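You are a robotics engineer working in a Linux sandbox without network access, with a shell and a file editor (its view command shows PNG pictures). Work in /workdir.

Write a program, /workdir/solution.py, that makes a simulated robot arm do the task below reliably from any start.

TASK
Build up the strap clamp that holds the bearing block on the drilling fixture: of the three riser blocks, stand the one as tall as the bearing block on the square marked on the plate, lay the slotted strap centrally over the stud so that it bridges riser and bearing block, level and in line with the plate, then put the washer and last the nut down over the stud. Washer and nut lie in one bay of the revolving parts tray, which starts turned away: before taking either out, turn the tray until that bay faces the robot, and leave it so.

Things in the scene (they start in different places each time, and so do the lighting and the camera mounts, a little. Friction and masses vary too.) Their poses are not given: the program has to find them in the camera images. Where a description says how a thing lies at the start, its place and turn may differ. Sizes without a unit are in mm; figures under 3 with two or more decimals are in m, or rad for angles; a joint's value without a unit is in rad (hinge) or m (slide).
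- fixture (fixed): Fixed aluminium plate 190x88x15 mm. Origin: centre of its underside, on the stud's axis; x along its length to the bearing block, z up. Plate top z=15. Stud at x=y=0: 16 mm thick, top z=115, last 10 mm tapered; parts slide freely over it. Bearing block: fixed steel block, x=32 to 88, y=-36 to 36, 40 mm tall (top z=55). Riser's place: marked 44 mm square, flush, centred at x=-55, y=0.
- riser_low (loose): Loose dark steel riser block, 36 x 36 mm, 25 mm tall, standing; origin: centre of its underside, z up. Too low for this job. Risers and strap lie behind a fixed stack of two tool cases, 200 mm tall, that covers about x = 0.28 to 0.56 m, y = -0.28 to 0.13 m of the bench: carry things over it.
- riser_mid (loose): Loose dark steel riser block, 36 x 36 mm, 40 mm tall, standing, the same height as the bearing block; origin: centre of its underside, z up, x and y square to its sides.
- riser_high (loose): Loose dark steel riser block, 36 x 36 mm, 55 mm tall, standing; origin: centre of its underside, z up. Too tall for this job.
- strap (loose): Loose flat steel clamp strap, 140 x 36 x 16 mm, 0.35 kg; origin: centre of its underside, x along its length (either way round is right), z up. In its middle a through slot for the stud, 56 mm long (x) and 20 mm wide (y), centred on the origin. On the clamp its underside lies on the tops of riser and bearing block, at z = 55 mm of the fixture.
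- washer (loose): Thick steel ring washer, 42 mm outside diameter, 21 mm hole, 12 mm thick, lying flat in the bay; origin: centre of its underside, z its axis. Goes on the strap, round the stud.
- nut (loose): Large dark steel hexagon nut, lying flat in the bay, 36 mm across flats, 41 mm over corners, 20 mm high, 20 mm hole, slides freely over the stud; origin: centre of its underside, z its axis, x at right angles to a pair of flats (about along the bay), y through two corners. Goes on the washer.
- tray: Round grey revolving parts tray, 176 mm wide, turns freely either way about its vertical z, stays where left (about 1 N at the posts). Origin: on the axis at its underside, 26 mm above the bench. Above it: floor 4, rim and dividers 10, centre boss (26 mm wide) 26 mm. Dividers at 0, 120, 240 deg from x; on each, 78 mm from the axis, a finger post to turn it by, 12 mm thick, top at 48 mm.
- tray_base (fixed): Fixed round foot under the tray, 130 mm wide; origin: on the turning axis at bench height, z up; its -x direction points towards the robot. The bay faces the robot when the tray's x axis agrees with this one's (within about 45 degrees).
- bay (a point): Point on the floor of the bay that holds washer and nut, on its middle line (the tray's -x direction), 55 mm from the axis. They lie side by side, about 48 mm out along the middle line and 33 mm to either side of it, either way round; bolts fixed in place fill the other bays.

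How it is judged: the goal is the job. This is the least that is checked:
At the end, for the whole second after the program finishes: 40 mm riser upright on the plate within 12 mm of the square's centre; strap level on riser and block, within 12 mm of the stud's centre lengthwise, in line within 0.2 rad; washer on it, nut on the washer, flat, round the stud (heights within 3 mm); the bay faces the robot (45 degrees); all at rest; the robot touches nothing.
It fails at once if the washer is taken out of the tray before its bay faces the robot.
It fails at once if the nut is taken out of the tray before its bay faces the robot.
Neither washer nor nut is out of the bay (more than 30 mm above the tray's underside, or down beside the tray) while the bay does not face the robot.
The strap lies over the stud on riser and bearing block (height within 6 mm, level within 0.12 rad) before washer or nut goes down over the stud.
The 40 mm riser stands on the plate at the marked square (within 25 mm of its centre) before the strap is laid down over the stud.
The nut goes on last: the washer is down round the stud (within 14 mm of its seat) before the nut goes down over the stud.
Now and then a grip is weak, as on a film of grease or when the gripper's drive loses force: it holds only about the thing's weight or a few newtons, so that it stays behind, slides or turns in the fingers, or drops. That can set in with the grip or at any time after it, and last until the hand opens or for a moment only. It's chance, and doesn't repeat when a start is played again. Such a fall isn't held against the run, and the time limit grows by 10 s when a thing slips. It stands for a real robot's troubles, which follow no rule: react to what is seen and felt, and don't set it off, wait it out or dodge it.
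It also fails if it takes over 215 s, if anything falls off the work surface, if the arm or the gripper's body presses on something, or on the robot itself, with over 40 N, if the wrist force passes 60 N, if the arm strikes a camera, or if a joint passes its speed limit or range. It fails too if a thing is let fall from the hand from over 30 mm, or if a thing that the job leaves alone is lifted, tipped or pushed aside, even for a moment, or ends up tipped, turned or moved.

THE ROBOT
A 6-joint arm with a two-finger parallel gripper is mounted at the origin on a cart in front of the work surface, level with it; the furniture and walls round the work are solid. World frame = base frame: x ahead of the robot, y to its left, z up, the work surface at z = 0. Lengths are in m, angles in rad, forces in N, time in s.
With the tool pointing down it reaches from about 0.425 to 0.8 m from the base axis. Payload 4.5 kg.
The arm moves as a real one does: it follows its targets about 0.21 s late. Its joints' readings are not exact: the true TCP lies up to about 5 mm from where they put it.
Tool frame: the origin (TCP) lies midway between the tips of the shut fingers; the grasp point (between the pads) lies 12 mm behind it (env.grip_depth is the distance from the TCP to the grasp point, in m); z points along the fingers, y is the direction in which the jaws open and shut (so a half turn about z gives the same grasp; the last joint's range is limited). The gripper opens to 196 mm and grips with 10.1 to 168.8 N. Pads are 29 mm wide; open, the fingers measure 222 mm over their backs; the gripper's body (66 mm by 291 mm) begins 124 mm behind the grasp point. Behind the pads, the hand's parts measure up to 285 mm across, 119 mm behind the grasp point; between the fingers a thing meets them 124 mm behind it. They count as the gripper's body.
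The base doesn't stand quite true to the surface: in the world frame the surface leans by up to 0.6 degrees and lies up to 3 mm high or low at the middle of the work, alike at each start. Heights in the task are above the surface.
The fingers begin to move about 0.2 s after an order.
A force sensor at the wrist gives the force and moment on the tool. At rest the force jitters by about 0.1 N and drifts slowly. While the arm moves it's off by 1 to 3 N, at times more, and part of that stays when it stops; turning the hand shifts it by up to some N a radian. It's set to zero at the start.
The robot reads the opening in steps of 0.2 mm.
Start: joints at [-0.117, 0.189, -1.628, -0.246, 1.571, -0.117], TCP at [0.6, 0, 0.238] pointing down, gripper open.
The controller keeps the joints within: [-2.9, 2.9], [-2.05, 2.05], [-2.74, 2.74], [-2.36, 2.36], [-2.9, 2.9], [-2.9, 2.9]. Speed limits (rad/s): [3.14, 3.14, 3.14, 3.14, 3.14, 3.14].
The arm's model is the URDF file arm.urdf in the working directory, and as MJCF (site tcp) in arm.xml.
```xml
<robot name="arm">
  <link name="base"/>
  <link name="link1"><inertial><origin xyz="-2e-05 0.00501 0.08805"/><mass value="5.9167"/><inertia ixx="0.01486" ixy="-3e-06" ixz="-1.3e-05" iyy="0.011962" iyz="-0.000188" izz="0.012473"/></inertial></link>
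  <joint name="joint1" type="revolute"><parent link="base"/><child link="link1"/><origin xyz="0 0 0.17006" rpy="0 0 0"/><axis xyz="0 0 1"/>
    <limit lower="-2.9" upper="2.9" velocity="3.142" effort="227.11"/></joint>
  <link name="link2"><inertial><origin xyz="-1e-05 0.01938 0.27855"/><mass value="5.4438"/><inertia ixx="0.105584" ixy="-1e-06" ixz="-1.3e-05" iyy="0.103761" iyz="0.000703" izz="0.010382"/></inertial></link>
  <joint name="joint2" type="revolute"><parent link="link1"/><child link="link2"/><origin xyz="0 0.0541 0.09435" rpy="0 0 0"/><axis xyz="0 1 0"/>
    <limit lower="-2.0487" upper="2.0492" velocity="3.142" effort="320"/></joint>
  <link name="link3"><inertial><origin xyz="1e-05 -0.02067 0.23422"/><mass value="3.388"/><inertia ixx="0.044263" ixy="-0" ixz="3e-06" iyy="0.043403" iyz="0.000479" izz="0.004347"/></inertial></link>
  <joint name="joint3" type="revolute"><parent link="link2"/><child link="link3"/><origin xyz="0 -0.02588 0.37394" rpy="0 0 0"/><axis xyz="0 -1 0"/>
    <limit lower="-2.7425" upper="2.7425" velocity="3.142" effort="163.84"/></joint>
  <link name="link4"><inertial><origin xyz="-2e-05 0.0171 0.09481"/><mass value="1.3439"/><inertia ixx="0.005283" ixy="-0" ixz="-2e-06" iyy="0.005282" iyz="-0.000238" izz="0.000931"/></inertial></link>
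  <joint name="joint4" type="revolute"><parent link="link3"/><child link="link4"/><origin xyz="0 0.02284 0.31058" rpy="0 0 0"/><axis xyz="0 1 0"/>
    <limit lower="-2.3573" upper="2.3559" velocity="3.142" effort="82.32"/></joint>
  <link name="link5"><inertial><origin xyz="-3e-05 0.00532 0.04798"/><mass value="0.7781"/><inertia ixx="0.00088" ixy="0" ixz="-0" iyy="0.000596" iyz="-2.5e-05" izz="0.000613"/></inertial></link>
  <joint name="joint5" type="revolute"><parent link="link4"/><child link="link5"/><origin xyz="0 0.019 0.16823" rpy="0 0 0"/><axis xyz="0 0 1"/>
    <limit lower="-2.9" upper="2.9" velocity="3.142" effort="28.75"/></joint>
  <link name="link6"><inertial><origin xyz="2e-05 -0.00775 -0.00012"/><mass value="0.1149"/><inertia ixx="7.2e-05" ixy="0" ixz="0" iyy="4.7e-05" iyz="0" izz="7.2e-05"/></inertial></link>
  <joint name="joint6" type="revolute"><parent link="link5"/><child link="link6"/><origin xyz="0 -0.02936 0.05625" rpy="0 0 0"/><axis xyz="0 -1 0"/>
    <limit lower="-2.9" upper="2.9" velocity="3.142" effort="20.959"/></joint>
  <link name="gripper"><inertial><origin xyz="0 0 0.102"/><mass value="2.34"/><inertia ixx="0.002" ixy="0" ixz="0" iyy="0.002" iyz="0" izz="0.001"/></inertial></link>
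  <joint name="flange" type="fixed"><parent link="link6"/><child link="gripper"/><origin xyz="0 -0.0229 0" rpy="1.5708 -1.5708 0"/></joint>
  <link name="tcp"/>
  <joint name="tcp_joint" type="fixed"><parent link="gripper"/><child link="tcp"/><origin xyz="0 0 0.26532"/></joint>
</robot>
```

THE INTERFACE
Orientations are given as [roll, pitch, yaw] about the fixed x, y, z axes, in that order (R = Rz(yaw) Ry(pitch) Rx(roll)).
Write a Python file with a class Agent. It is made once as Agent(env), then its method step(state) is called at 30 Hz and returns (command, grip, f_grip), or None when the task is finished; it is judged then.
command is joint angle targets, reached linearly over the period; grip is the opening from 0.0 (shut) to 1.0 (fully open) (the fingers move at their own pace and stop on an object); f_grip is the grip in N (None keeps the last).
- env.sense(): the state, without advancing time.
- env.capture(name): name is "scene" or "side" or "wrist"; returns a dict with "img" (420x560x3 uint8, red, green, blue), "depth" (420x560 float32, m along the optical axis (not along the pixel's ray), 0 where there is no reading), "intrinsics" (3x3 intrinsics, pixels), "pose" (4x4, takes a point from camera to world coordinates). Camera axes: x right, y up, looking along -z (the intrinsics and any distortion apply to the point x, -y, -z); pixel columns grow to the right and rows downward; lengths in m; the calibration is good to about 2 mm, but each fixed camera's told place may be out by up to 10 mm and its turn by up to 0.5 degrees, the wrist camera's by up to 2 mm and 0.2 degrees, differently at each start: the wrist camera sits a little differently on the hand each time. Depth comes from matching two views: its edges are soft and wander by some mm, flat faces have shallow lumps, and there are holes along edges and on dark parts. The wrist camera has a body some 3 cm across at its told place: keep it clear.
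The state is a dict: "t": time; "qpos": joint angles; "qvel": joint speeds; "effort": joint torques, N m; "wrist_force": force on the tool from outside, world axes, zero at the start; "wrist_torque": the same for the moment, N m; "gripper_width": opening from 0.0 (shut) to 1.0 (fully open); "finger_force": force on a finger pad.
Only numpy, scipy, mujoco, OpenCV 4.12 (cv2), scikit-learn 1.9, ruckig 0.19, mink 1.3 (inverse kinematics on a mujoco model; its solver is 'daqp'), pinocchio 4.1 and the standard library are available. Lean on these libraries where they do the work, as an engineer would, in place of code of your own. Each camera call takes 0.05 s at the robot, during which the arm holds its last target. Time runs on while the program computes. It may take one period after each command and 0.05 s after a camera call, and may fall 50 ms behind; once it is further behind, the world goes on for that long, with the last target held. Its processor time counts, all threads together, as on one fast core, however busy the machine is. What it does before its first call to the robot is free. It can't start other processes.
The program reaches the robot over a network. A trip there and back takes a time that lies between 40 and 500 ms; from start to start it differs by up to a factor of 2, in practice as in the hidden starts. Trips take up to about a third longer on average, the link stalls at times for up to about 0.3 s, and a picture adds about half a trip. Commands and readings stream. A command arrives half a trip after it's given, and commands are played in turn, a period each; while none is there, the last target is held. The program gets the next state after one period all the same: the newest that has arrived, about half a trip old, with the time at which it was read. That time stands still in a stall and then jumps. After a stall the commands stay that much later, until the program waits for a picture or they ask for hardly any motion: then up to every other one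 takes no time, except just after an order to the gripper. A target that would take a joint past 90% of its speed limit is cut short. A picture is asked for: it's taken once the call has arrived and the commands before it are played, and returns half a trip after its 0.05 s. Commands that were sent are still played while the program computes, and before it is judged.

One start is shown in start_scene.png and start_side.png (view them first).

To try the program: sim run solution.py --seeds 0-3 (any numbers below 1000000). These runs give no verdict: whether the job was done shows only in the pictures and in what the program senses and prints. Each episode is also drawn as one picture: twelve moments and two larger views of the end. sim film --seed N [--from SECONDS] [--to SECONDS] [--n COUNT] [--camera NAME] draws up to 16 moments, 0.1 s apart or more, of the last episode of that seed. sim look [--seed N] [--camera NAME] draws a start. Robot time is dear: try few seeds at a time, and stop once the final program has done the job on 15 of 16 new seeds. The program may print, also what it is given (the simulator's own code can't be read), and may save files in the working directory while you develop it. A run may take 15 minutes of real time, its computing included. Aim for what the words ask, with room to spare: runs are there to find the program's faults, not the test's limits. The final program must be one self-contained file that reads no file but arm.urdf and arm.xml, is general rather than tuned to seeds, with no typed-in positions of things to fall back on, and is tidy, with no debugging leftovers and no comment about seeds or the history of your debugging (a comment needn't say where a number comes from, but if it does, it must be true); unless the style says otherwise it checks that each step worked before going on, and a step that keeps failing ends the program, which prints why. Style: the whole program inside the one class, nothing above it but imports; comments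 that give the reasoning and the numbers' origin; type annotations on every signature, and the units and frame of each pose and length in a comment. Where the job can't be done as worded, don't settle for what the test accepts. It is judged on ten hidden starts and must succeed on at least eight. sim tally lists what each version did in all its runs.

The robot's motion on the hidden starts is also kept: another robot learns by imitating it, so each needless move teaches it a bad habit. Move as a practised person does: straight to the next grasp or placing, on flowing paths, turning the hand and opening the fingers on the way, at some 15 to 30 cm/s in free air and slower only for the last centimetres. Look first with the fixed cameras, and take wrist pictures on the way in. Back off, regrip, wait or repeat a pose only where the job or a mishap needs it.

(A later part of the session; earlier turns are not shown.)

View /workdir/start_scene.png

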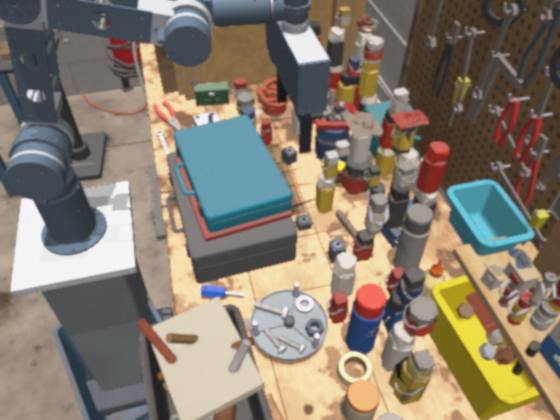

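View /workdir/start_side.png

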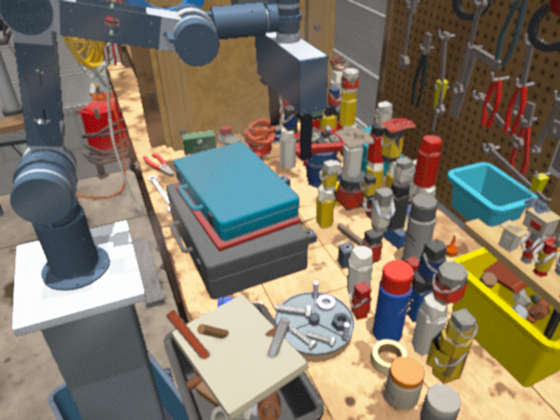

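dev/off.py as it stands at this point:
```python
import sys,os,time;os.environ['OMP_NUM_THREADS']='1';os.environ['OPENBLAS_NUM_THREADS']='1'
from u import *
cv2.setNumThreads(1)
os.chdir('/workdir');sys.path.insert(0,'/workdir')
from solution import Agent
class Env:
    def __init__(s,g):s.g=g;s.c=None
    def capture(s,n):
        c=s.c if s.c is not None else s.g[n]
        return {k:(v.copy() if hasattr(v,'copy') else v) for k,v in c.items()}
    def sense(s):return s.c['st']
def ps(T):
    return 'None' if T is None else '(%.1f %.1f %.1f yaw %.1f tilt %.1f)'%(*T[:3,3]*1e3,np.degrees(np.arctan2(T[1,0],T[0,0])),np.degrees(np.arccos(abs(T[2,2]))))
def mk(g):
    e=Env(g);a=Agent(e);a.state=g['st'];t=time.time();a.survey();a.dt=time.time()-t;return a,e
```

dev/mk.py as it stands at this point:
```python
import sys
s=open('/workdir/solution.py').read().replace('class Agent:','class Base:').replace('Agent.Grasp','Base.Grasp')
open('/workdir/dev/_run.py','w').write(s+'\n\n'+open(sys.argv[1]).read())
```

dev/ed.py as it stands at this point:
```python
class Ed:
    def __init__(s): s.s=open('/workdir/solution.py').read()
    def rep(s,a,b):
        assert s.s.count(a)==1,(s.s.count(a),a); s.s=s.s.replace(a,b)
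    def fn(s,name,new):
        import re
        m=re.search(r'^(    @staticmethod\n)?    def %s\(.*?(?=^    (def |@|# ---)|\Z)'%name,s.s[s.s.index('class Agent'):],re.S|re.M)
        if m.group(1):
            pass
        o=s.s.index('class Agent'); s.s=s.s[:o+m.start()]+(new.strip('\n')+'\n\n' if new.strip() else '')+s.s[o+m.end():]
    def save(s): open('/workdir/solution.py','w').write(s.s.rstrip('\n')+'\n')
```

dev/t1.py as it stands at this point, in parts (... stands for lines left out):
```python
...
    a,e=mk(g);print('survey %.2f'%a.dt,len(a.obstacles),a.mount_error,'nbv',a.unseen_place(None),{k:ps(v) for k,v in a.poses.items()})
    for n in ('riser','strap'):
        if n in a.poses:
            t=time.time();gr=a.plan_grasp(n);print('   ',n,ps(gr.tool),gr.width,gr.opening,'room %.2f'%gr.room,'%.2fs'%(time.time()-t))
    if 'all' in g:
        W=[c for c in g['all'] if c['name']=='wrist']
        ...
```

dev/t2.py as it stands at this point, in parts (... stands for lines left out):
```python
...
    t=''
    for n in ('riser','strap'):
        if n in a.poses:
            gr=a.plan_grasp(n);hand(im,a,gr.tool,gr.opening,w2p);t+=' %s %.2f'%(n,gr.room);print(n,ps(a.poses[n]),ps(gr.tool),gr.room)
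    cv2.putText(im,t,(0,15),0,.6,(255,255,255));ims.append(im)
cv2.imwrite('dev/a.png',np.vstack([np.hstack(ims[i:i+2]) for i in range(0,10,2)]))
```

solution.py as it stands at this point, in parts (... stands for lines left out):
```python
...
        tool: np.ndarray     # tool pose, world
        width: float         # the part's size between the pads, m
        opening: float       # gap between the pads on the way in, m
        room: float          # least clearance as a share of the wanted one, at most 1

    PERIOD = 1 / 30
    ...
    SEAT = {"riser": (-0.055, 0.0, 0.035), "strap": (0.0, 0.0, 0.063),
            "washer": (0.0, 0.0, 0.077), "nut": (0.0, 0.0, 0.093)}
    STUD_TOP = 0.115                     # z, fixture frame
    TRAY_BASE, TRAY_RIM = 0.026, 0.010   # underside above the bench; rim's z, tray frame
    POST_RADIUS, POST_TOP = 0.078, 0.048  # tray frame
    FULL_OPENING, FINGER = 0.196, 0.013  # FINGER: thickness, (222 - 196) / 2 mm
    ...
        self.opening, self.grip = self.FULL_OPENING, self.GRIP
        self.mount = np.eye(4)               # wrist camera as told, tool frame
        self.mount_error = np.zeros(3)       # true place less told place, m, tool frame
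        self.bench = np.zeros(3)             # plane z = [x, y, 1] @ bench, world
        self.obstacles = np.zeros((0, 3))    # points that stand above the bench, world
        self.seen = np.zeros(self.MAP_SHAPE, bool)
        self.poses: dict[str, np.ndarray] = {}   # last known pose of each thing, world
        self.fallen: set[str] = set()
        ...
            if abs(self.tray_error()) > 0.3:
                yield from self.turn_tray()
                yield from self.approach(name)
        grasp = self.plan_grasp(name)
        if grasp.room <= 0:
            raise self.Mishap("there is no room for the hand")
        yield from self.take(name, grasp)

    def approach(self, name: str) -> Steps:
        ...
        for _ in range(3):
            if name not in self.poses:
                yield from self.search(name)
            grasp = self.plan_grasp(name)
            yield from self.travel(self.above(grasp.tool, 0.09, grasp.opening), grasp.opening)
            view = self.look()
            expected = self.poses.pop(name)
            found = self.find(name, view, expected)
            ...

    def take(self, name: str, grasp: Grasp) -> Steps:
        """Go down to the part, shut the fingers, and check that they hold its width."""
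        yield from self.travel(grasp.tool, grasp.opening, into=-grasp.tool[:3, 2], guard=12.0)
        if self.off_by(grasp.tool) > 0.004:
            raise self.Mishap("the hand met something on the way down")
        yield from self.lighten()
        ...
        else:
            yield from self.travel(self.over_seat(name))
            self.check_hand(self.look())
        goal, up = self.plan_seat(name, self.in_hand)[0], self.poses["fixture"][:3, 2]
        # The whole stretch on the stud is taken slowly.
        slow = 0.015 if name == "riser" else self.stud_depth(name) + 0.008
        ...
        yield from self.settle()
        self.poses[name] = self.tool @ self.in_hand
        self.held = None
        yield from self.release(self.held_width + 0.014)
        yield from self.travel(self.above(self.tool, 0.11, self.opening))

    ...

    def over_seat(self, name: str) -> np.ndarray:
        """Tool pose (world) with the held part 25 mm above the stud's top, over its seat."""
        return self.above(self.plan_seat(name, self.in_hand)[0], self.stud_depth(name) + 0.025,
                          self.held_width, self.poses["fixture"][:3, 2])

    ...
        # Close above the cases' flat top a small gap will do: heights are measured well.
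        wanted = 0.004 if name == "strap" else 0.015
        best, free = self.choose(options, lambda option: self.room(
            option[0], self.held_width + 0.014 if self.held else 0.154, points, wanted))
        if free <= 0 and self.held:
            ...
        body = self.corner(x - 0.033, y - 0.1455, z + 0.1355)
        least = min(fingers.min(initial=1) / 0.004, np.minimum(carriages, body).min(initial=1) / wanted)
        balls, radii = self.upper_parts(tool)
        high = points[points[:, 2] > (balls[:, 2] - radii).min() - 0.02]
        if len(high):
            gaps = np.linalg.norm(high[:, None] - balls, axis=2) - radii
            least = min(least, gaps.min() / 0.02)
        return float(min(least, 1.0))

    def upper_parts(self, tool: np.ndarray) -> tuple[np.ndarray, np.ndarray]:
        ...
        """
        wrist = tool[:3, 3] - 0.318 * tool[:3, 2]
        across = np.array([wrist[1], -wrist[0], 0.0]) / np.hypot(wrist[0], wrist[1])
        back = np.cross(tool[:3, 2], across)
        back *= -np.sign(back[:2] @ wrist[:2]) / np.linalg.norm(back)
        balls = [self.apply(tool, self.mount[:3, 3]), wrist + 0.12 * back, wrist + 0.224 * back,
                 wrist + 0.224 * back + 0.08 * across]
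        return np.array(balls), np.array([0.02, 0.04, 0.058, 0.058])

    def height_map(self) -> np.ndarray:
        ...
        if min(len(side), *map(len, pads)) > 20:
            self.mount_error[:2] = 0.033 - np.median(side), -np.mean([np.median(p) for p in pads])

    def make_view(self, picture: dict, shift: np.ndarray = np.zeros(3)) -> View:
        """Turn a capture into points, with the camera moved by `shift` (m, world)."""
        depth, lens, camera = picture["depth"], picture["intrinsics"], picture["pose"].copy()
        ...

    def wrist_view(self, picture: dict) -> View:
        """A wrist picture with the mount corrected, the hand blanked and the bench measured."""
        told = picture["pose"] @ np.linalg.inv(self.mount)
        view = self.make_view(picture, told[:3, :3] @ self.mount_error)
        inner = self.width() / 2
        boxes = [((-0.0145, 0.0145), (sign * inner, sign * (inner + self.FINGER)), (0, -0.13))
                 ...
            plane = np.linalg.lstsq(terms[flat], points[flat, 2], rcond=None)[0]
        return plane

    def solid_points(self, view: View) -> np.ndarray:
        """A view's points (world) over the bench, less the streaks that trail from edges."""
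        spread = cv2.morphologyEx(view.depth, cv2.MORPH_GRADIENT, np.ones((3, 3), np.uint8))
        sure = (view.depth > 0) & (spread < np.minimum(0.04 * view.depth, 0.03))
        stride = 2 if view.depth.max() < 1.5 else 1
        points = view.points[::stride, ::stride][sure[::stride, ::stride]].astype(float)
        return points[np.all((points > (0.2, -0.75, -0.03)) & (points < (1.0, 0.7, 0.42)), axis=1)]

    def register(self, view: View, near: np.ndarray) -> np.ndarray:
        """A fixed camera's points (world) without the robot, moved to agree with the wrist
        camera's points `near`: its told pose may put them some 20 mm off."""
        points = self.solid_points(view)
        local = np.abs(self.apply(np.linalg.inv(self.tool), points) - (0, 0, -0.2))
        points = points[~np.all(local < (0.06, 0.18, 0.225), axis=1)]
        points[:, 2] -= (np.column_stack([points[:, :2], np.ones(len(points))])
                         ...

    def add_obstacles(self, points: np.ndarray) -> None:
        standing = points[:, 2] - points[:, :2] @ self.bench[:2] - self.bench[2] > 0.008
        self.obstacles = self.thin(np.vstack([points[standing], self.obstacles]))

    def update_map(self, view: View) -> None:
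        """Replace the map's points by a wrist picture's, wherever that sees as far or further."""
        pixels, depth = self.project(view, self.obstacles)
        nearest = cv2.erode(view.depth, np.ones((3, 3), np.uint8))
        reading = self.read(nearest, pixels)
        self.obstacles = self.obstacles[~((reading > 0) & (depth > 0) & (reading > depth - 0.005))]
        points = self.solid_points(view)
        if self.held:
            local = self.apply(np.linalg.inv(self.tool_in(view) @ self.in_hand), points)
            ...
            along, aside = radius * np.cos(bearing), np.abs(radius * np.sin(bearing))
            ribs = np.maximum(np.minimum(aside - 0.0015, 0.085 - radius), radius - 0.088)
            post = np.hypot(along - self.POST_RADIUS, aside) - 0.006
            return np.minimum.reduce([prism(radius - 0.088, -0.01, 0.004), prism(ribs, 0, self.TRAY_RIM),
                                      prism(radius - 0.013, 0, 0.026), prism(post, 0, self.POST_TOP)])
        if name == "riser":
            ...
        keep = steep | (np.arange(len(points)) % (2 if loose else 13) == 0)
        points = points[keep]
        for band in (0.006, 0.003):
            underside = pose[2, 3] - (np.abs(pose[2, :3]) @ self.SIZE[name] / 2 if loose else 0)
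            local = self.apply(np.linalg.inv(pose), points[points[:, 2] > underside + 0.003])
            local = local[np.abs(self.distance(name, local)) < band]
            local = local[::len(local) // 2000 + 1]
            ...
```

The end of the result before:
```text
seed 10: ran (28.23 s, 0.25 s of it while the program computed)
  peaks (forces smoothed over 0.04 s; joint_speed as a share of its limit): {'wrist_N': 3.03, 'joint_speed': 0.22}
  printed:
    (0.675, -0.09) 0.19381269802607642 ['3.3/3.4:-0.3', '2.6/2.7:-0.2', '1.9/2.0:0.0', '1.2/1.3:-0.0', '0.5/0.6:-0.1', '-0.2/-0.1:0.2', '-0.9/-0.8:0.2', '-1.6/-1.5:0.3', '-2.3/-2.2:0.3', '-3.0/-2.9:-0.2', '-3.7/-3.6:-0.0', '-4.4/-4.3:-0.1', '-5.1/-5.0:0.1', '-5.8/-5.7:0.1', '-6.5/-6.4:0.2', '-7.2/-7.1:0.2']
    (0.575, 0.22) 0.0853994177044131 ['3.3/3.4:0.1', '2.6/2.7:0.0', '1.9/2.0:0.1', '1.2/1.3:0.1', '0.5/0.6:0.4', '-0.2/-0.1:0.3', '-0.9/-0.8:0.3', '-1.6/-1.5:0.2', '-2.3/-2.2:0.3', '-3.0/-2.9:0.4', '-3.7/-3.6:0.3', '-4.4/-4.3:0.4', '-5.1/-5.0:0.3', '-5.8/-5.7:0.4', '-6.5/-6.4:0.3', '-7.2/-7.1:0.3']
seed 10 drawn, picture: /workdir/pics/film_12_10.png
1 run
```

```bash
cd /workdir/dev; cat > t3.py <<'E'
from off import *
ims=[]
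for g in starts():
    a,e=mk(g);o=[]
    for c in ([c for c in g['all'] if c['name']=='wrist'] if 'all' in g else [g['wrist']]):
        told=c['pose']@np.linalg.inv(a.mount);w=c['st']['gripper_width']*196
        L=(a.apply(np.linalg.inv(told),cloud(c)[(c['depth']>0)&(c['depth']<.26)])+a.mount_error)*1e3;x,y,z=L.T;r=[]
        for sg in (1,-1):
            u=sg*y-w/2
            k=(u>1.0)&(u<2.2)&(x<11)&(abs(z+71)<5)
            r.append('%.2f(%d)'%(np.median(z[k]) if k.any() else 0,k.sum()))
        o.append('/'.join(r))
        if len(o)==1:
            im=np.zeros((300,300,3),np.uint8);k=(x<11)&(y>90)
            uu=((y[k]-93)*20).astype(int);vv=((z[k]+79)*20).astype(int);m=(uu>=0)&(uu<300)&(vv>=0)&(vv<300);im[vv[m],uu[m]]=255;ims.append(cv2.dilate(im,np.ones((2,2))))
    print(o)
cv2.imwrite('dev/a.png',np.vstack([np.hstack(ims[:5]),np.hstack(ims[5:])]))
E
python t3.py
```

View /workdir/dev/a.png

```text
Traceback (most recent call last):
  File "/workdir/dev/t3.py", line 6, in <module>
    told=c['pose']@np.linalg.inv(a.mount);w=c['st']['gripper_width']*196
                                            ~^^^^^^
KeyError: 'st'
```

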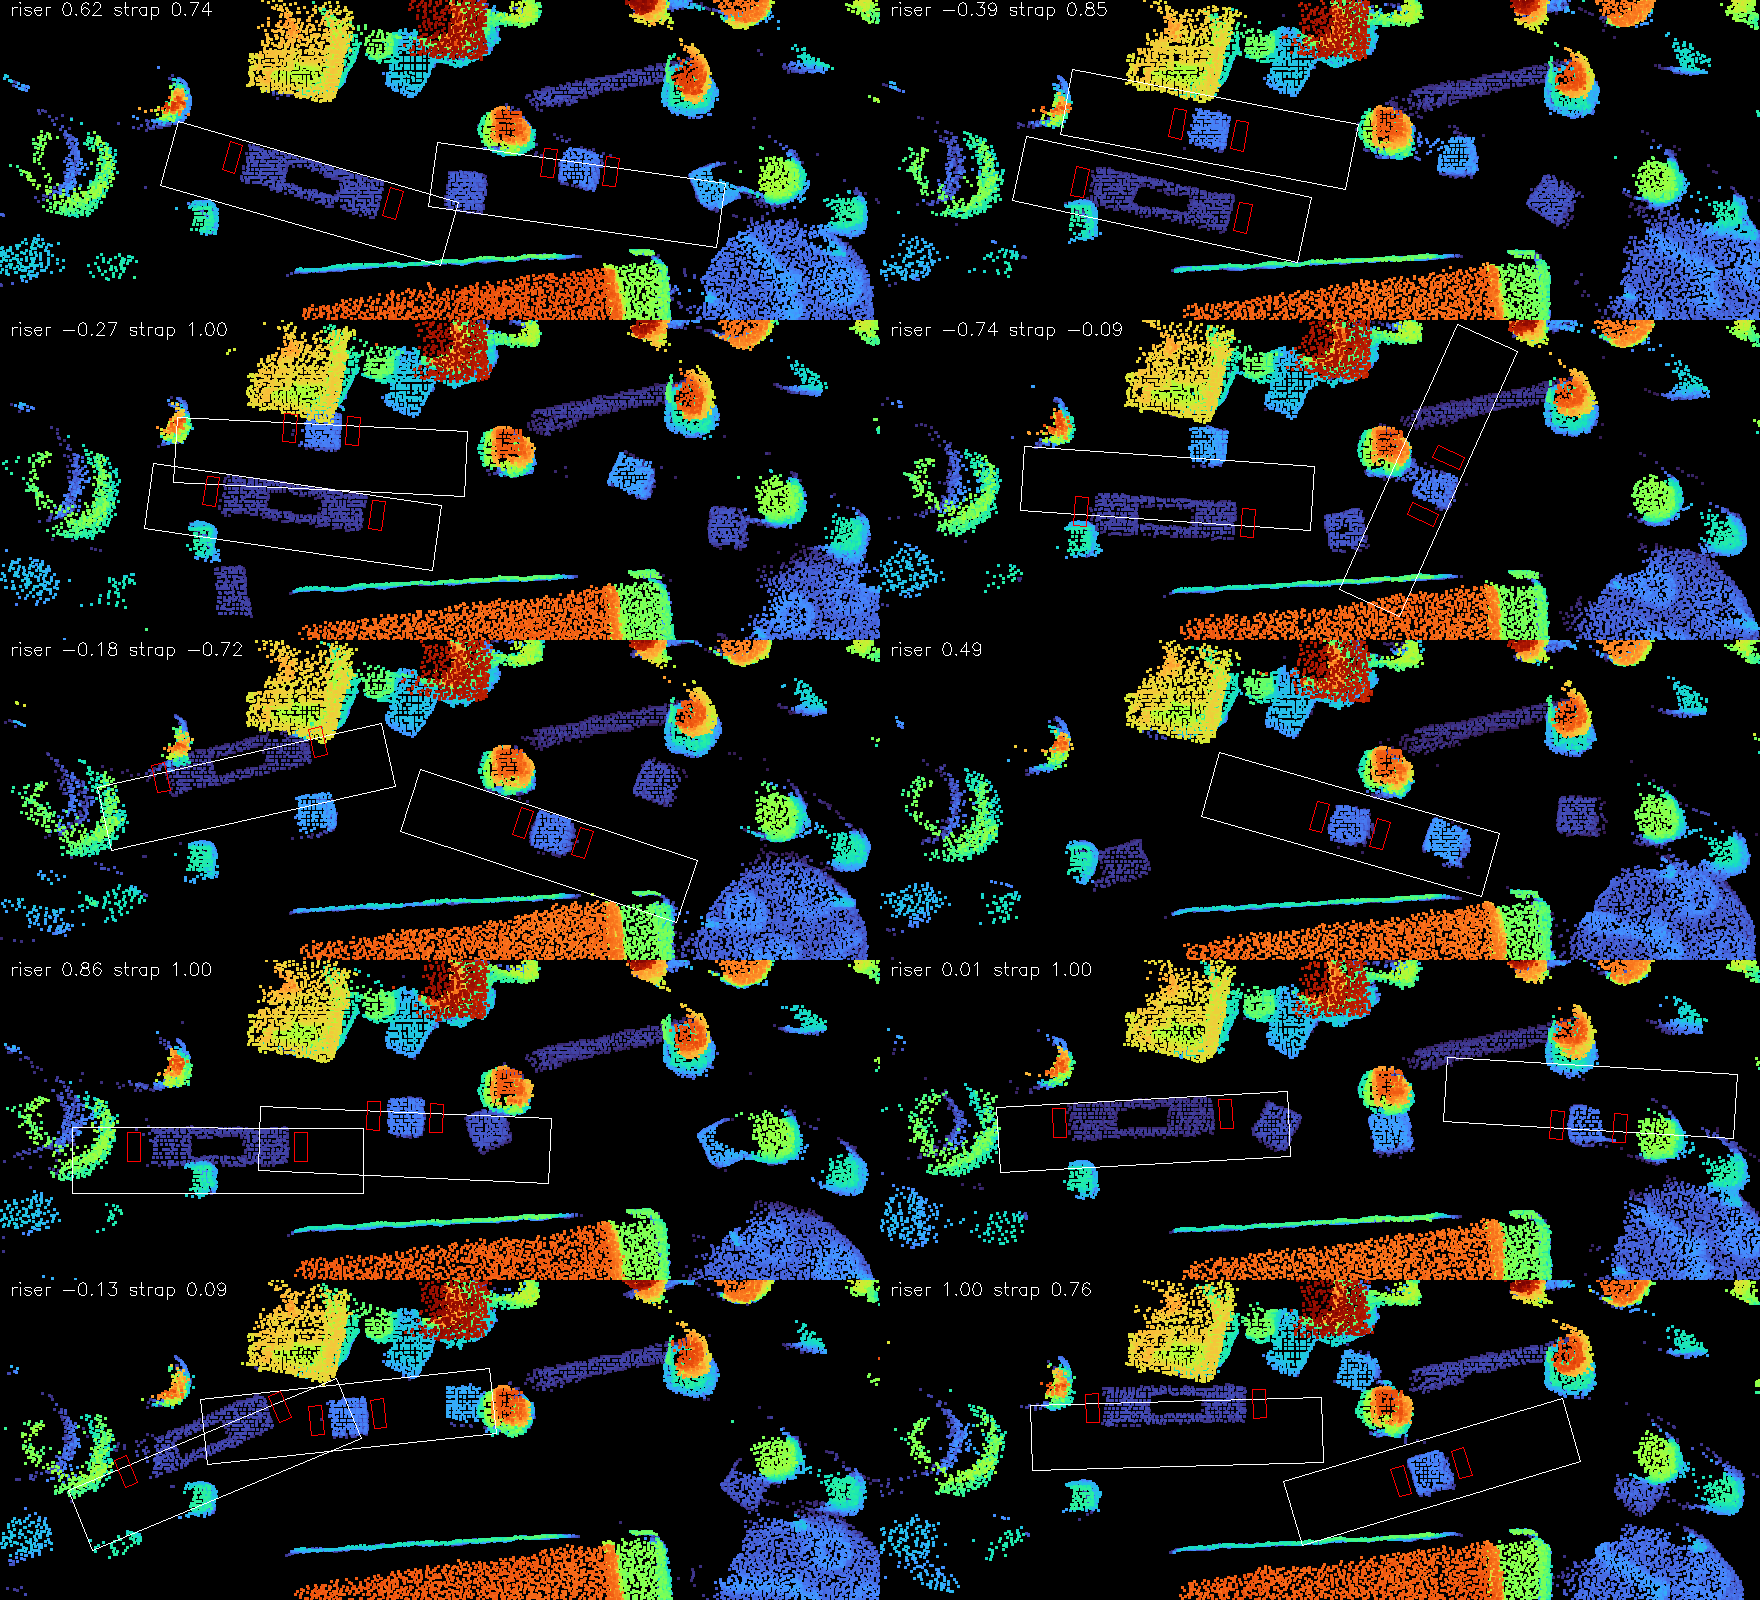

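```bash
cd /workdir/dev; sed -i "s/c\['st'\]\['gripper_width'\]/c.get('st',g['st'])['gripper_width']/" t3.py; python t3.py
```

```text
['-73.60(79)/0.00(0)']
['-71.47(89)/0.00(0)']
['-71.61(98)/0.00(0)']
['-70.66(108)/0.00(0)']
['-70.58(44)/0.00(0)']
['-69.06(86)/0.00(0)']
['-70.53(83)/0.00(0)', '-71.22(45)/-71.33(67)', '-71.09(44)/-71.32(67)', '-72.24(7)/-71.38(29)', '-70.93(65)/-71.22(59)', '-71.47(52)/-71.45(56)', '-71.76(47)/-71.29(65)', '-71.38(53)/-71.23(21)']
['-70.17(76)/0.00(0)', '-70.21(72)/-70.36(67)', '-70.81(59)/-70.52(56)', '-72.36(5)/-70.74(24)', '-70.37(65)/-70.53(42)', '-70.00(73)/-70.42(43)', '-70.35(70)/-70.59(55)', '-70.28(71)/-70.17(52)']
['-72.54(93)/0.00(0)', '-72.82(68)/-73.42(38)', '-73.40(49)/-73.56(61)', '-74.87(3)/-73.71(14)', '-73.08(69)/-73.52(39)', '-73.45(42)/-73.39(50)', '-73.39(59)/-73.38(58)', '-72.60(40)/-73.48(63)']
['-73.93(71)/0.00(0)', '-73.85(27)/-73.30(35)', '-74.19(45)/-73.25(62)', '0.00(0)/-73.49(14)', '-73.94(48)/-73.40(48)', '-74.14(52)/-73.33(69)', '-73.65(38)/-73.24(63)', '-73.13(60)/-73.39(55)']
```

```bash
cd /workdir; cat > dev/probe.py <<'E'
class Agent(Base):
    def run(s):
        s.survey()
        xy=np.array([0.48,-0.02])
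        yield from s.travel(s.frame(s.DOWN,(*xy,0.29)),0.05); yield from s.wait(lambda:False,.3)
        c=s.env.capture('wrist');s.state=s.env.sense();v=s.wrist_view(c)
        P=s.nearby(v.points[v.depth>0],xy,0.035);P=P[abs(P[:,2]-.2)<.008];h=np.median(P[:,2])
        r=s.make_view(c);x,y,z=((s.apply(np.linalg.inv(c['pose']@np.linalg.inv(s.mount)),r.points[r.depth>0])+s.mount_error)*1e3).T
        u=abs(y)-s.width()*500;k=(u>1)&(u<2.2)&(x<11)&(abs(z+71)<5)
        T=s.frame(s.DOWN,(*xy,h+0.003))
        yield from s.travel(T,0.05,into=np.array([0,0,1.]))
        yield from s.wait(lambda:False,.6)
        f0=s.state['wrist_force'].copy();o=[]
        for i in range(16):
            s.tool[2,3]-=0.0004;s.joints=s.inverse(s.tool)
            yield from s.wait(lambda:False,.55)
            f=s.state['wrist_force']-f0
            o.append('%.2f:%.1f'%((s.forward(s.state['qpos'])[2,3]-h)*1e3,f[2]))
            if abs(f[2])>6:break
        print(h,'ledge',np.median(z[k]),k.sum(),o[-3:])
E
python dev/mk.py dev/probe.py; sim run dev/_run.py --seeds 11-13
```

```text
seed 11: ran (7.95 s, 0.22 s of it while the program computed)
  peaks (forces smoothed over 0.04 s; joint_speed as a share of its limit): {'wrist_N': 16.17, 'joint_speed': 0.23}
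  printed:
    0.19539064 ledge -70.55776272314023 100 ['2.24:-0.1', '1.95:2.3', '1.89:11.3']
seed 12: ran (12.0 s, 0.21 s of it while the program computed)
  peaks (forces smoothed over 0.04 s; joint_speed as a share of its limit): {'wrist_N': 10.57, 'joint_speed': 0.22}
  printed:
    0.19880405 ledge -73.36731965421163 130 ['-0.96:0.8', '-1.36:0.6', '-1.49:7.8']
seed 13: ran (13.04 s, 0.24 s of it while the program computed)
  peaks (forces smoothed over 0.04 s; joint_speed as a share of its limit): {'wrist_N': 12.91, 'joint_speed': 0.23}
  printed:
    0.19954018 ledge -73.70503315196156 92 ['-1.76:0.2', '-2.16:0.4', '-2.25:9.1']
seed 11 drawn, picture: /workdir/pics/film_15_11.png
seed 12 drawn, picture: /workdir/pics/film_15_12.png
seed 13 drawn, picture: /workdir/pics/film_15_13.png
3 run
```

```bash
cd /workdir/dev; python - <<'E'
from ed import Ed
e=Ed()
e.fn('plan_grasp','''
    def grasp_options(self, name: str, floor: float, margin: float) -> Iterator[tuple[float, Grasp]]:
        """Grasps of a part, each with its cost, that keep the fingertips `margin` (m) above the
        level `floor` (m along the bench's normal).

        Besides the plain grasp from above, the hand may lean about the jaws' line, which flat
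        pads allow, or stand a little off the part's middle: both move its long body away from
        the cases and bottles that hem in the parts.
        """
        part, size, up = self.poses[name], self.SIZE[name], self.normal(self.bench)
        centre, axis = part[:3, 3], np.argmax(np.abs(part[2, :3]))
        face = part[:3, axis] * np.sign(part[2, axis])
        on_stud = name != "riser" and "fixture" in self.poses and np.linalg.norm(
            centre[:2] - self.poses["fixture"][:2, 3]) < 0.025
        large = name in ("riser", "strap")
        leans = [0] if on_stud else [0, 5, -5, 10, -10, 15, -15, -22] if large else [0, 12, -12]
        rises = {"riser": (0.010, 0.020), "strap": (0.0, 0.003, 0.006)}.get(name, (0.0, 0.004))
        asides = (0.0, 0.008, -0.008) if large else (0.0,)
        # Gap beside the nearer pad, and how far the closing fingers then slide the part.
        fits = [(0.006, 0.0), (0.0035, 0.0)] + [(0.0035, 0.012), (0.0035, -0.012)] * (large and not on_stud)
        now = self.to_row(self.tool)[5]
        for (line, width), lean in itertools.product(self.jaw_lines(name), np.radians(leans)):
            jaw = part[:3, :3] @ line
            if abs(jaw @ face) > 0.5:
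                continue
            jaw *= np.sign(np.cross(jaw, face)[:2] @ centre[:2])    # a negative lean is outwards
            ahead = -face * np.cos(lean) - np.cross(jaw, face) * np.sin(lean)
            rows = [self.to_row(self.frame(np.column_stack([np.cross(y, ahead), y, ahead]), centre))
                    for y in (jaw, -jaw)]
            row = min(rows, key=lambda row: abs(row[5] - now) + 10 * (not self.wrist_allows(row)))
            rotation = self.to_rotation(row)
            slope = up @ rotation
            for rise, aside, (gap, slide) in itertools.product(rises, asides, fits):
                opening = width + 2 * (gap + abs(slide))
                # The lowest fingertip corner, not the TCP, has to clear the floor.
                dip = (abs(slope[0]) * 0.0145 + abs(slope[1]) * (opening / 2 + self.FINGER)
                       - slope[0] * aside - slope[1] * slide)
                depth = (floor + margin + rise + dip - centre @ up) / slope[2]
                if depth + size[axis] / 2 > 0.003:
                    cost = (0.9 * abs(lean) + 0.07 * abs(row[5] - now) + 12 * (rise - rises[0])
                            + 30 * (0.006 - gap) + 20 * (abs(aside) + abs(slide)))
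                    tool = self.frame(rotation, centre + rotation @ (aside, slide, depth))
                    yield cost, self.Grasp(tool, width, opening)

    def plan_grasp(self, name: str) -> Grasp:
        """The plainest grasp that leaves the hand room, both here and at the fixture.

        Bottles may crowd a part so that no grasp clears their outline. Then the one that comes
        closest to it is marked as tight, to be tried by feel; the cases, fixture, tray and
        other parts are always kept clear of.
        """
        part, up = self.poses[name], self.normal(self.bench)
        floor, margin = part[:3, 3] @ up - np.abs(up @ part[:3, :3]) @ self.SIZE[name] / 2, 0.003
        if self.in_tray(name):
            # The fingers are wider than the gaps in the bay, so they stay above rim and dividers.
            floor, margin = floor + self.TRAY_RIM, 0.0015
        points = self.nearby(self.obstacles, part[:3, 3], 0.21)
        points = points[(self.distance(name, self.apply(np.linalg.inv(part), points)) > 0.005)
                        & (points @ up > floor + 0.003)
                        & ((points[:, 2] > part[2, 3] + 0.1)
                           | (np.hypot(*(points[:, :2] - part[:2, 3]).T) < self.SIZE[name][0] / 2 + 0.06))]
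        firm = points[~self.is_clutter(points)]
        seat_costs: dict[tuple, float] = {}

        def room(grasp: Agent.Grasp) -> float:
            free = self.room(grasp.tool, grasp.opening, points)
            if free < 0.3 and self.room(grasp.tool, grasp.opening, firm) < 0.3:
                return free - 3
            if name == "strap" and "fixture" in self.poses:
                # A strap gripped too deeply would bring the hand's body down on the cases later.
                in_hand = np.linalg.inv(grasp.tool) @ part
                in_hand[1, 3] = 0.0
                key = tuple(np.round([in_hand[2, 3], 0.05 * in_hand[2, 1]], 3))
                if key not in seat_costs:
                    seat_costs[key] = 40 * self.plan_seat(name, in_hand, grasp.width)[1]
                free -= seat_costs[key]
            return free

        grasp, _ = self.choose(list(self.grasp_options(name, floor, margin)), room)
        if grasp is None or self.room(grasp.tool, grasp.opening, firm) <= 0:
            raise self.Mishap("there is no room for the hand")
        grasp.tight = self.room(grasp.tool, grasp.opening, points) <= 0
        return grasp

    def is_clutter(self, points: np.ndarray) -> np.ndarray:
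        """Which points (world) belong to tall things that the task text does not name."""
        tall = cv2.dilate(self.height_map(), np.ones((5, 5), np.uint8))[self.cells(points)] > 0.07
        tall &= ~np.all((points[:, :2] > self.CASES[0] - 0.01) & (points[:, :2] < self.CASES[1] + 0.01), axis=1)
        for name in ("fixture", "tray"):
            if name in self.poses:
                tall &= self.distance(name, self.apply(np.linalg.inv(self.poses[name]), points)) > 0.01
        return tall
''')
e.rep('''        room: float          # least clearance as a share of the wanted one, at most 1''','''        tight: bool = False  # the hand may brush clutter''')
e.rep('''    TRAY_BASE, TRAY_RIM = 0.026, 0.010   # underside above the bench; rim's z, tray frame''','''    CASES = np.array([[0.28, -0.28], [0.56, 0.13]])   # the stack's corners (x, y; world)
    TRAY_BASE, TRAY_RIM = 0.026, 0.006   # underside above the bench; rim above the tray's floor''')
e.rep('prism(ribs, 0, self.TRAY_RIM)','prism(ribs, 0, 0.01)')
e.rep('''        grasp = self.plan_grasp(name)
        if grasp.room <= 0:
            raise self.Mishap("there is no room for the hand")
        yield from self.take(name, grasp)''','''        yield from self.take(name, self.plan_grasp(name))''')
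e.rep('''        yield from self.travel(grasp.tool, grasp.opening, into=-grasp.tool[:3, 2], guard=12.0)
''','''        if grasp.tight:
            self.report(f"no grasp of the {name} clears the clutter round it: going in by feel")
        yield from self.travel(grasp.tool, grasp.opening, into=-grasp.tool[:3, 2],
                               slow=0.06 if grasp.tight else 0.012, guard=10.0)
''')
e.rep('self.above(grasp.tool, 0.09, grasp.opening)','self.above(grasp.tool, 0.11, grasp.opening)')
e.fn('plan_seat','''
    def plan_seat(self, name: str, in_hand: np.ndarray, width: float) -> tuple[Optional[np.ndarray], float]:
        """Tool pose (world) that seats a part of this width (m) held at in_hand (tool frame),
        or None. The part is let go 0.5 mm above its seat, as the arm is too stiff (about
        33 N/mm when pressed on the cases) to aim for contact; a few mm more if the hand's body
        would touch the cases. That height (m) is returned too.
        """
        fixture = self.poses["fixture"]
        seat = fixture @ self.frame(np.eye(3), self.SEAT[name])
        points = self.nearby(self.obstacles, seat[:3, 3], 0.21)
        points = points[points[:, 2] > fixture[2, 3] + self.STUD_TOP + 0.005]
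        step = {"riser": 90, "strap": 180}.get(name, 15)
        now = self.to_row(self.tool)[5]
        options = []
        for turn in np.radians(np.arange(0, 360, step)):
            tool = seat @ self.frame(self.yaw(turn)) @ np.linalg.inv(in_hand)
            row = self.to_row(tool)
            for early in (0.0005, 0.002, 0.004, 0.006, 0.009, 0.012) * self.wrist_allows(row):
                raised = self.frame(tool[:3, :3], tool[:3, 3] + early * seat[:3, 2])
                options.append((0.07 * abs(row[5] - now) + 40 * early, (raised, early)))
        # The strap leaves no choice of yaw; close over the cases' flat top a small gap must do.
        wanted = 0.003 if name == "strap" else 0.015
        best, free = self.choose(options, lambda option: self.room(option[0], width + 0.012, points, wanted))
        return best if free > 0 else (None, 0.02)

    def seating_pose(self, name: str) -> np.ndarray:
        """Tool pose (world) that seats the held part."""
        tool, _ = self.plan_seat(name, self.in_hand, self.held_width)
        if tool is None:
            raise self.GiveUp(f"there is no room for the hand to seat the {name}")
        return tool
''')
e.rep('goal, up = self.plan_seat(name, self.in_hand)[0],','goal, up = self.seating_pose(name),')
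e.rep('self.above(self.plan_seat(name, self.in_hand)[0],','self.above(self.seating_pose(name),')
e.s=e.s.replace('held_width + 0.014','held_width + 0.012')
e.rep('''        high = points[points[:, 2] > (balls[:, 2] - radii).min() - 0.02]
        if len(high):
            gaps = np.linalg.norm(high[:, None] - balls, axis=2) - radii
            least = min(least, gaps.min() / 0.02)
        return float(min(least, 1.0))''','''        gaps = self.skyline.query(balls, distance_upper_bound=0.075)[0] - radii
        return float(min(least, gaps.min() / 0.015, 1.0))''')
e.rep('''        back = np.cross(tool[:3, 2], across)
        back *= -np.sign(back[:2] @ wrist[:2]) / np.linalg.norm(back)
''','''        back = np.array([across[1], -across[0], 0.0])
        back[2] = -(back @ tool[:3, 2]) / tool[2, 2]
        back /= np.linalg.norm(back)
''')
e.rep('0.04, 0.058, 0.058','0.04, 0.055, 0.055')
e.rep('''        self.obstacles = self.thin(np.vstack([points[standing], self.obstacles]))
''','''        self.obstacles = self.thin(np.vstack([points[standing], self.obstacles]))
        self.skyline = cKDTree(self.obstacles[self.obstacles[:, 2] > 0.11], balanced_tree=False)
''')
e.rep('''        self.seen = np.zeros''','''        self.skyline = cKDTree(self.obstacles)   # those high enough to meet the arm
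        self.seen = np.zeros''')
e.rep('(points < (1.0, 0.7, 0.42))','(points < (0.92, 0.65, 0.42))')
e.rep('(points > (0.2, -0.75, -0.03))','(points > (0.2, -0.7, -0.03))')
e.rep('''        stride = 2 if view.depth.max() < 1.5 else 1
        points = view.points[::stride, ::stride][sure[::stride, ::stride]].astype(float)
''','''        points = view.points[::stride, ::stride][sure[::stride, ::stride]].astype(float)
''')
e.rep('def solid_points(self, view: View)','def solid_points(self, view: View, stride: int = 2)')
e.rep('''        points = self.solid_points(view)
        local = np.abs''','''        points = self.solid_points(view, stride=1)
        local = np.abs''')
e.rep('''            underside = pose[2, 3] - (np.abs(pose[2, :3]) @ self.SIZE[name] / 2 if loose else 0)
''','''            # Leave out what the thing stands on; the tray stands clear of the bench.
            underside = pose[2, 3] - (np.abs(pose[2, :3]) @ self.SIZE[name] / 2 if loose
                                      else 0.01 * (name == "tray"))
''')
# z calibration
e.rep('''    def make_view(''','''    def calibrate_height(self, picture: dict) -> None:
        """Find the wrist camera's true height on the hand from the 3 mm ledge at the top of the
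        pads. Touching the cases with the fingertips showed it to be 72 mm behind the TCP."""
        view = self.make_view(picture)
        told = view.camera @ np.linalg.inv(self.mount)
        points = view.points[(view.depth > 0) & (view.depth < 0.2)]
        x, y, z = self.apply(np.linalg.inv(told), points).T
        behind = np.abs(y + self.mount_error[1]) - self.width() / 2
        self.ledge += list(z[(np.abs(behind - 0.0016) < 0.0006) & (x + self.mount_error[0] < 0.011)
                             & (np.abs(z + 0.072) < 0.005)])
        if len(self.ledge) > 20:
            self.mount_error[2] = -0.072 - np.median(self.ledge)

    def make_view(''')
e.rep('''        told = picture["pose"] @ np.linalg.inv(self.mount)
        view = self.make_view(picture, told''','''        if len(self.ledge) < 250:    # two or three pictures
            self.calibrate_height(picture)
        told = picture["pose"] @ np.linalg.inv(self.mount)
        view = self.make_view(picture, told''')
e.rep('''        self.bench = np.zeros(3) ''','''        self.ledge: list[float] = []         # sightings of the pads' upper edge: z, tool frame
        self.bench = np.zeros(3) ''')
e.save()
E
sed -i "s/t+=' %s %.2f'%(n,gr.room);print(n,ps(a.poses\[n\]),ps(gr.tool),gr.room)/t+=' %s %s'%(n,gr.tight);print(n,ps(a.poses[n]),ps(gr.tool),gr.tight,gr.opening,'%.2f'%(time.time()-t0))/; s/gr=a.plan_grasp/t0=time.time();gr=a.plan_grasp/" t2.py; sed -i "s/'room %.2f'%gr.room/gr.tight/" t1.py; python t2.py;python t1.py | grep -o 'tray (.*\|survey.*nbv'
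```

View /workdir/dev/a.png

```text
riser (632.1 -160.0 20.3 yaw 171.8 tilt 0.5) (630.4 -159.8 27.1 yaw -8.3 tilt 14.7) False 0.048 0.09
strap (619.0 107.5 10.2 yaw 74.0 tilt 0.5) (611.6 109.7 6.5 yaw -16.0 tilt 4.7) False 0.15200000000000002 0.16
riser (670.4 91.3 20.1 yaw 79.1 tilt 0.3) (668.9 79.3 15.6 yaw -10.9 tilt 9.8) False 0.067 0.20
strap (600.1 138.4 8.5 yaw 77.8 tilt 0.3) (608.3 136.7 4.7 yaw -12.2 tilt 4.8) False 0.15200000000000002 0.04
riser (690.2 98.5 19.9 yaw 87.2 tilt 0.4) (690.4 86.5 16.6 yaw -2.8 tilt 14.7) False 0.067 0.25
strap (616.4 126.0 8.4 yaw 81.7 tilt 0.4) (616.7 125.9 4.6 yaw -8.3 tilt 4.7) False 0.15200000000000002 0.03
riser (634.2 -135.8 18.8 yaw 155.9 tilt 4.7) (626.6 -132.5 22.1 yaw -24.2 tilt 5.3) True 0.043 0.28
strap (603.2 135.5 9.0 yaw 86.1 tilt 0.5) (611.2 135.0 3.9 yaw -3.9 tilt 0.5) False 0.15200000000000002 0.04
riser (606.7 -132.5 18.7 yaw 161.8 tilt 0.4) (599.1 -130.0 11.8 yaw -18.2 tilt 0.4) False 0.048 0.31
strap (679.7 180.6 7.9 yaw 102.7 tilt 0.4) (671.1 178.6 11.5 yaw 12.7 tilt 9.9) True 0.15200000000000002 0.25
riser (614.5 -49.9 19.3 yaw 74.0 tilt 0.5) (614.4 -49.8 12.3 yaw -16.0 tilt 0.5) False 0.048 0.12
riser (642.5 14.8 21.2 yaw 87.6 tilt 0.4) (635.2 15.1 16.8 yaw -2.5 tilt 9.8) False 0.048 0.06
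strap (613.2 202.6 10.4 yaw 90.0 tilt 0.4) (613.0 202.6 12.7 yaw -0.1 tilt 4.8) False 0.15200000000000002 0.03
riser (633.8 -288.5 18.8 yaw 176.7 tilt 0.3) (641.8 -289.0 11.8 yaw -3.3 tilt 0.3) False 0.048 0.03
strap (641.2 157.2 7.5 yaw 93.1 tilt 0.3) (641.5 157.2 3.7 yaw 3.1 tilt 4.8) False 0.15200000000000002 0.02
riser (662.9 72.3 21.1 yaw 6.1 tilt 0.5) (662.1 84.4 15.5 yaw 6.1 tilt 4.8) False 0.067 0.16
strap (641.6 217.5 10.1 yaw 112.7 tilt 0.5) (640.5 217.0 14.9 yaw 22.6 tilt 14.9) False 0.15200000000000002 0.21
riser (607.9 -131.5 20.0 yaw 16.6 tilt 0.2) (607.8 -131.5 13.0 yaw 16.6 tilt 0.2) False 0.048 0.02
strap (674.8 124.3 8.6 yaw 91.5 tilt 0.2) (666.6 124.1 9.2 yaw 1.5 tilt 9.9) False 0.15200000000000002 0.07
survey 0.44 82437 [ 0.0001 -0.0008  0.0017] nbv
survey 0.36 81475 [ 0.0019 -0.0012 -0.0005] nbv
survey 0.34 81938 [ 0.0013  0.0007 -0.0002] nbv
survey 0.38 84108 [ 0.0017 -0.0013 -0.0011] nbv
survey 0.40 81878 [-0.0008 -0.0013 -0.0014] nbv
survey 0.45 81352 [ 0.0001 -0.0006 -0.0028] nbv
survey 0.47 82153 [ 0.0015  0.0005 -0.0013] nbv
tray (464.4 -370.0 26.7 yaw 160.5 tilt 0.5) 0.12 | turn 161 [ 0.5238 -0.3197  0.063   0.      0.     -1.4582] [ 0.3919 -0.3989  0.0627  0.      0.     -0.8582] 0.76
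tray (464.4 -370.9 26.1 yaw 160.8 tilt 0.7) 0.12 | turn -199 [ 0.3906 -0.3456  0.0622  0.      0.     -0.9357] [ 0.5252 -0.42    0.0617  0.      0.     -1.5357] 0.64
survey 0.49 81777 [ 0.0022 -0.0015 -0.0018] nbv
tray (490.3 -396.7 24.6 yaw 91.1 tilt 0.5) 0.08 | turn -130 [ 0.4239 -0.4371  0.0612  0.      0.     -1.2038] [ 0.5028 -0.3197  0.0606  0.      0.     -1.2038] 0.06
tray (491.0 -396.6 24.9 yaw 90.7 tilt 0.5) 0.09 | turn -130 [ 0.4242 -0.4365  0.0613  0.      0.      1.4149] [ 0.5034 -0.3196  0.061   0.      0.      1.4149] 0.08
survey 0.37 83309 [-0.0001 -0.0005  0.0006] nbv
tray (478.9 -388.0 25.9 yaw 123.8 tilt 0.5) 0.12 | turn -163 [ 0.4447 -0.4581  0.0619  0.      0.      1.4135] [ 0.4914 -0.3111  0.0622  0.      0.      1.4135] 0.17
tray (479.1 -389.0 25.6 yaw 123.5 tilt 0.5) 0.13 | turn -163 [ 0.4444 -0.4591  0.0613  0.      0.      1.4124] [ 0.4916 -0.3123  0.0621  0.      0.      1.4124] 0.17
survey 0.50 81533 [ 0.0005 -0.0022  0.002 ] nbv
tray (469.6 -363.0 27.1 yaw 92.2 tilt 0.7) 0.12 | turn -130 [ 0.4669 -0.2853  0.0636  0.      0.     -1.1816] [ 0.5317 -0.4109  0.0621  0.      0.     -1.1816] 0.11
tray (469.2 -363.2 26.1 yaw 91.8 tilt 0.5) 0.11 | turn -130 [ 0.538  -0.4003  0.0617  0.      0.      0.1266] [ 0.3971 -0.3931  0.0621  0.      0.      0.1266] 0.02
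```

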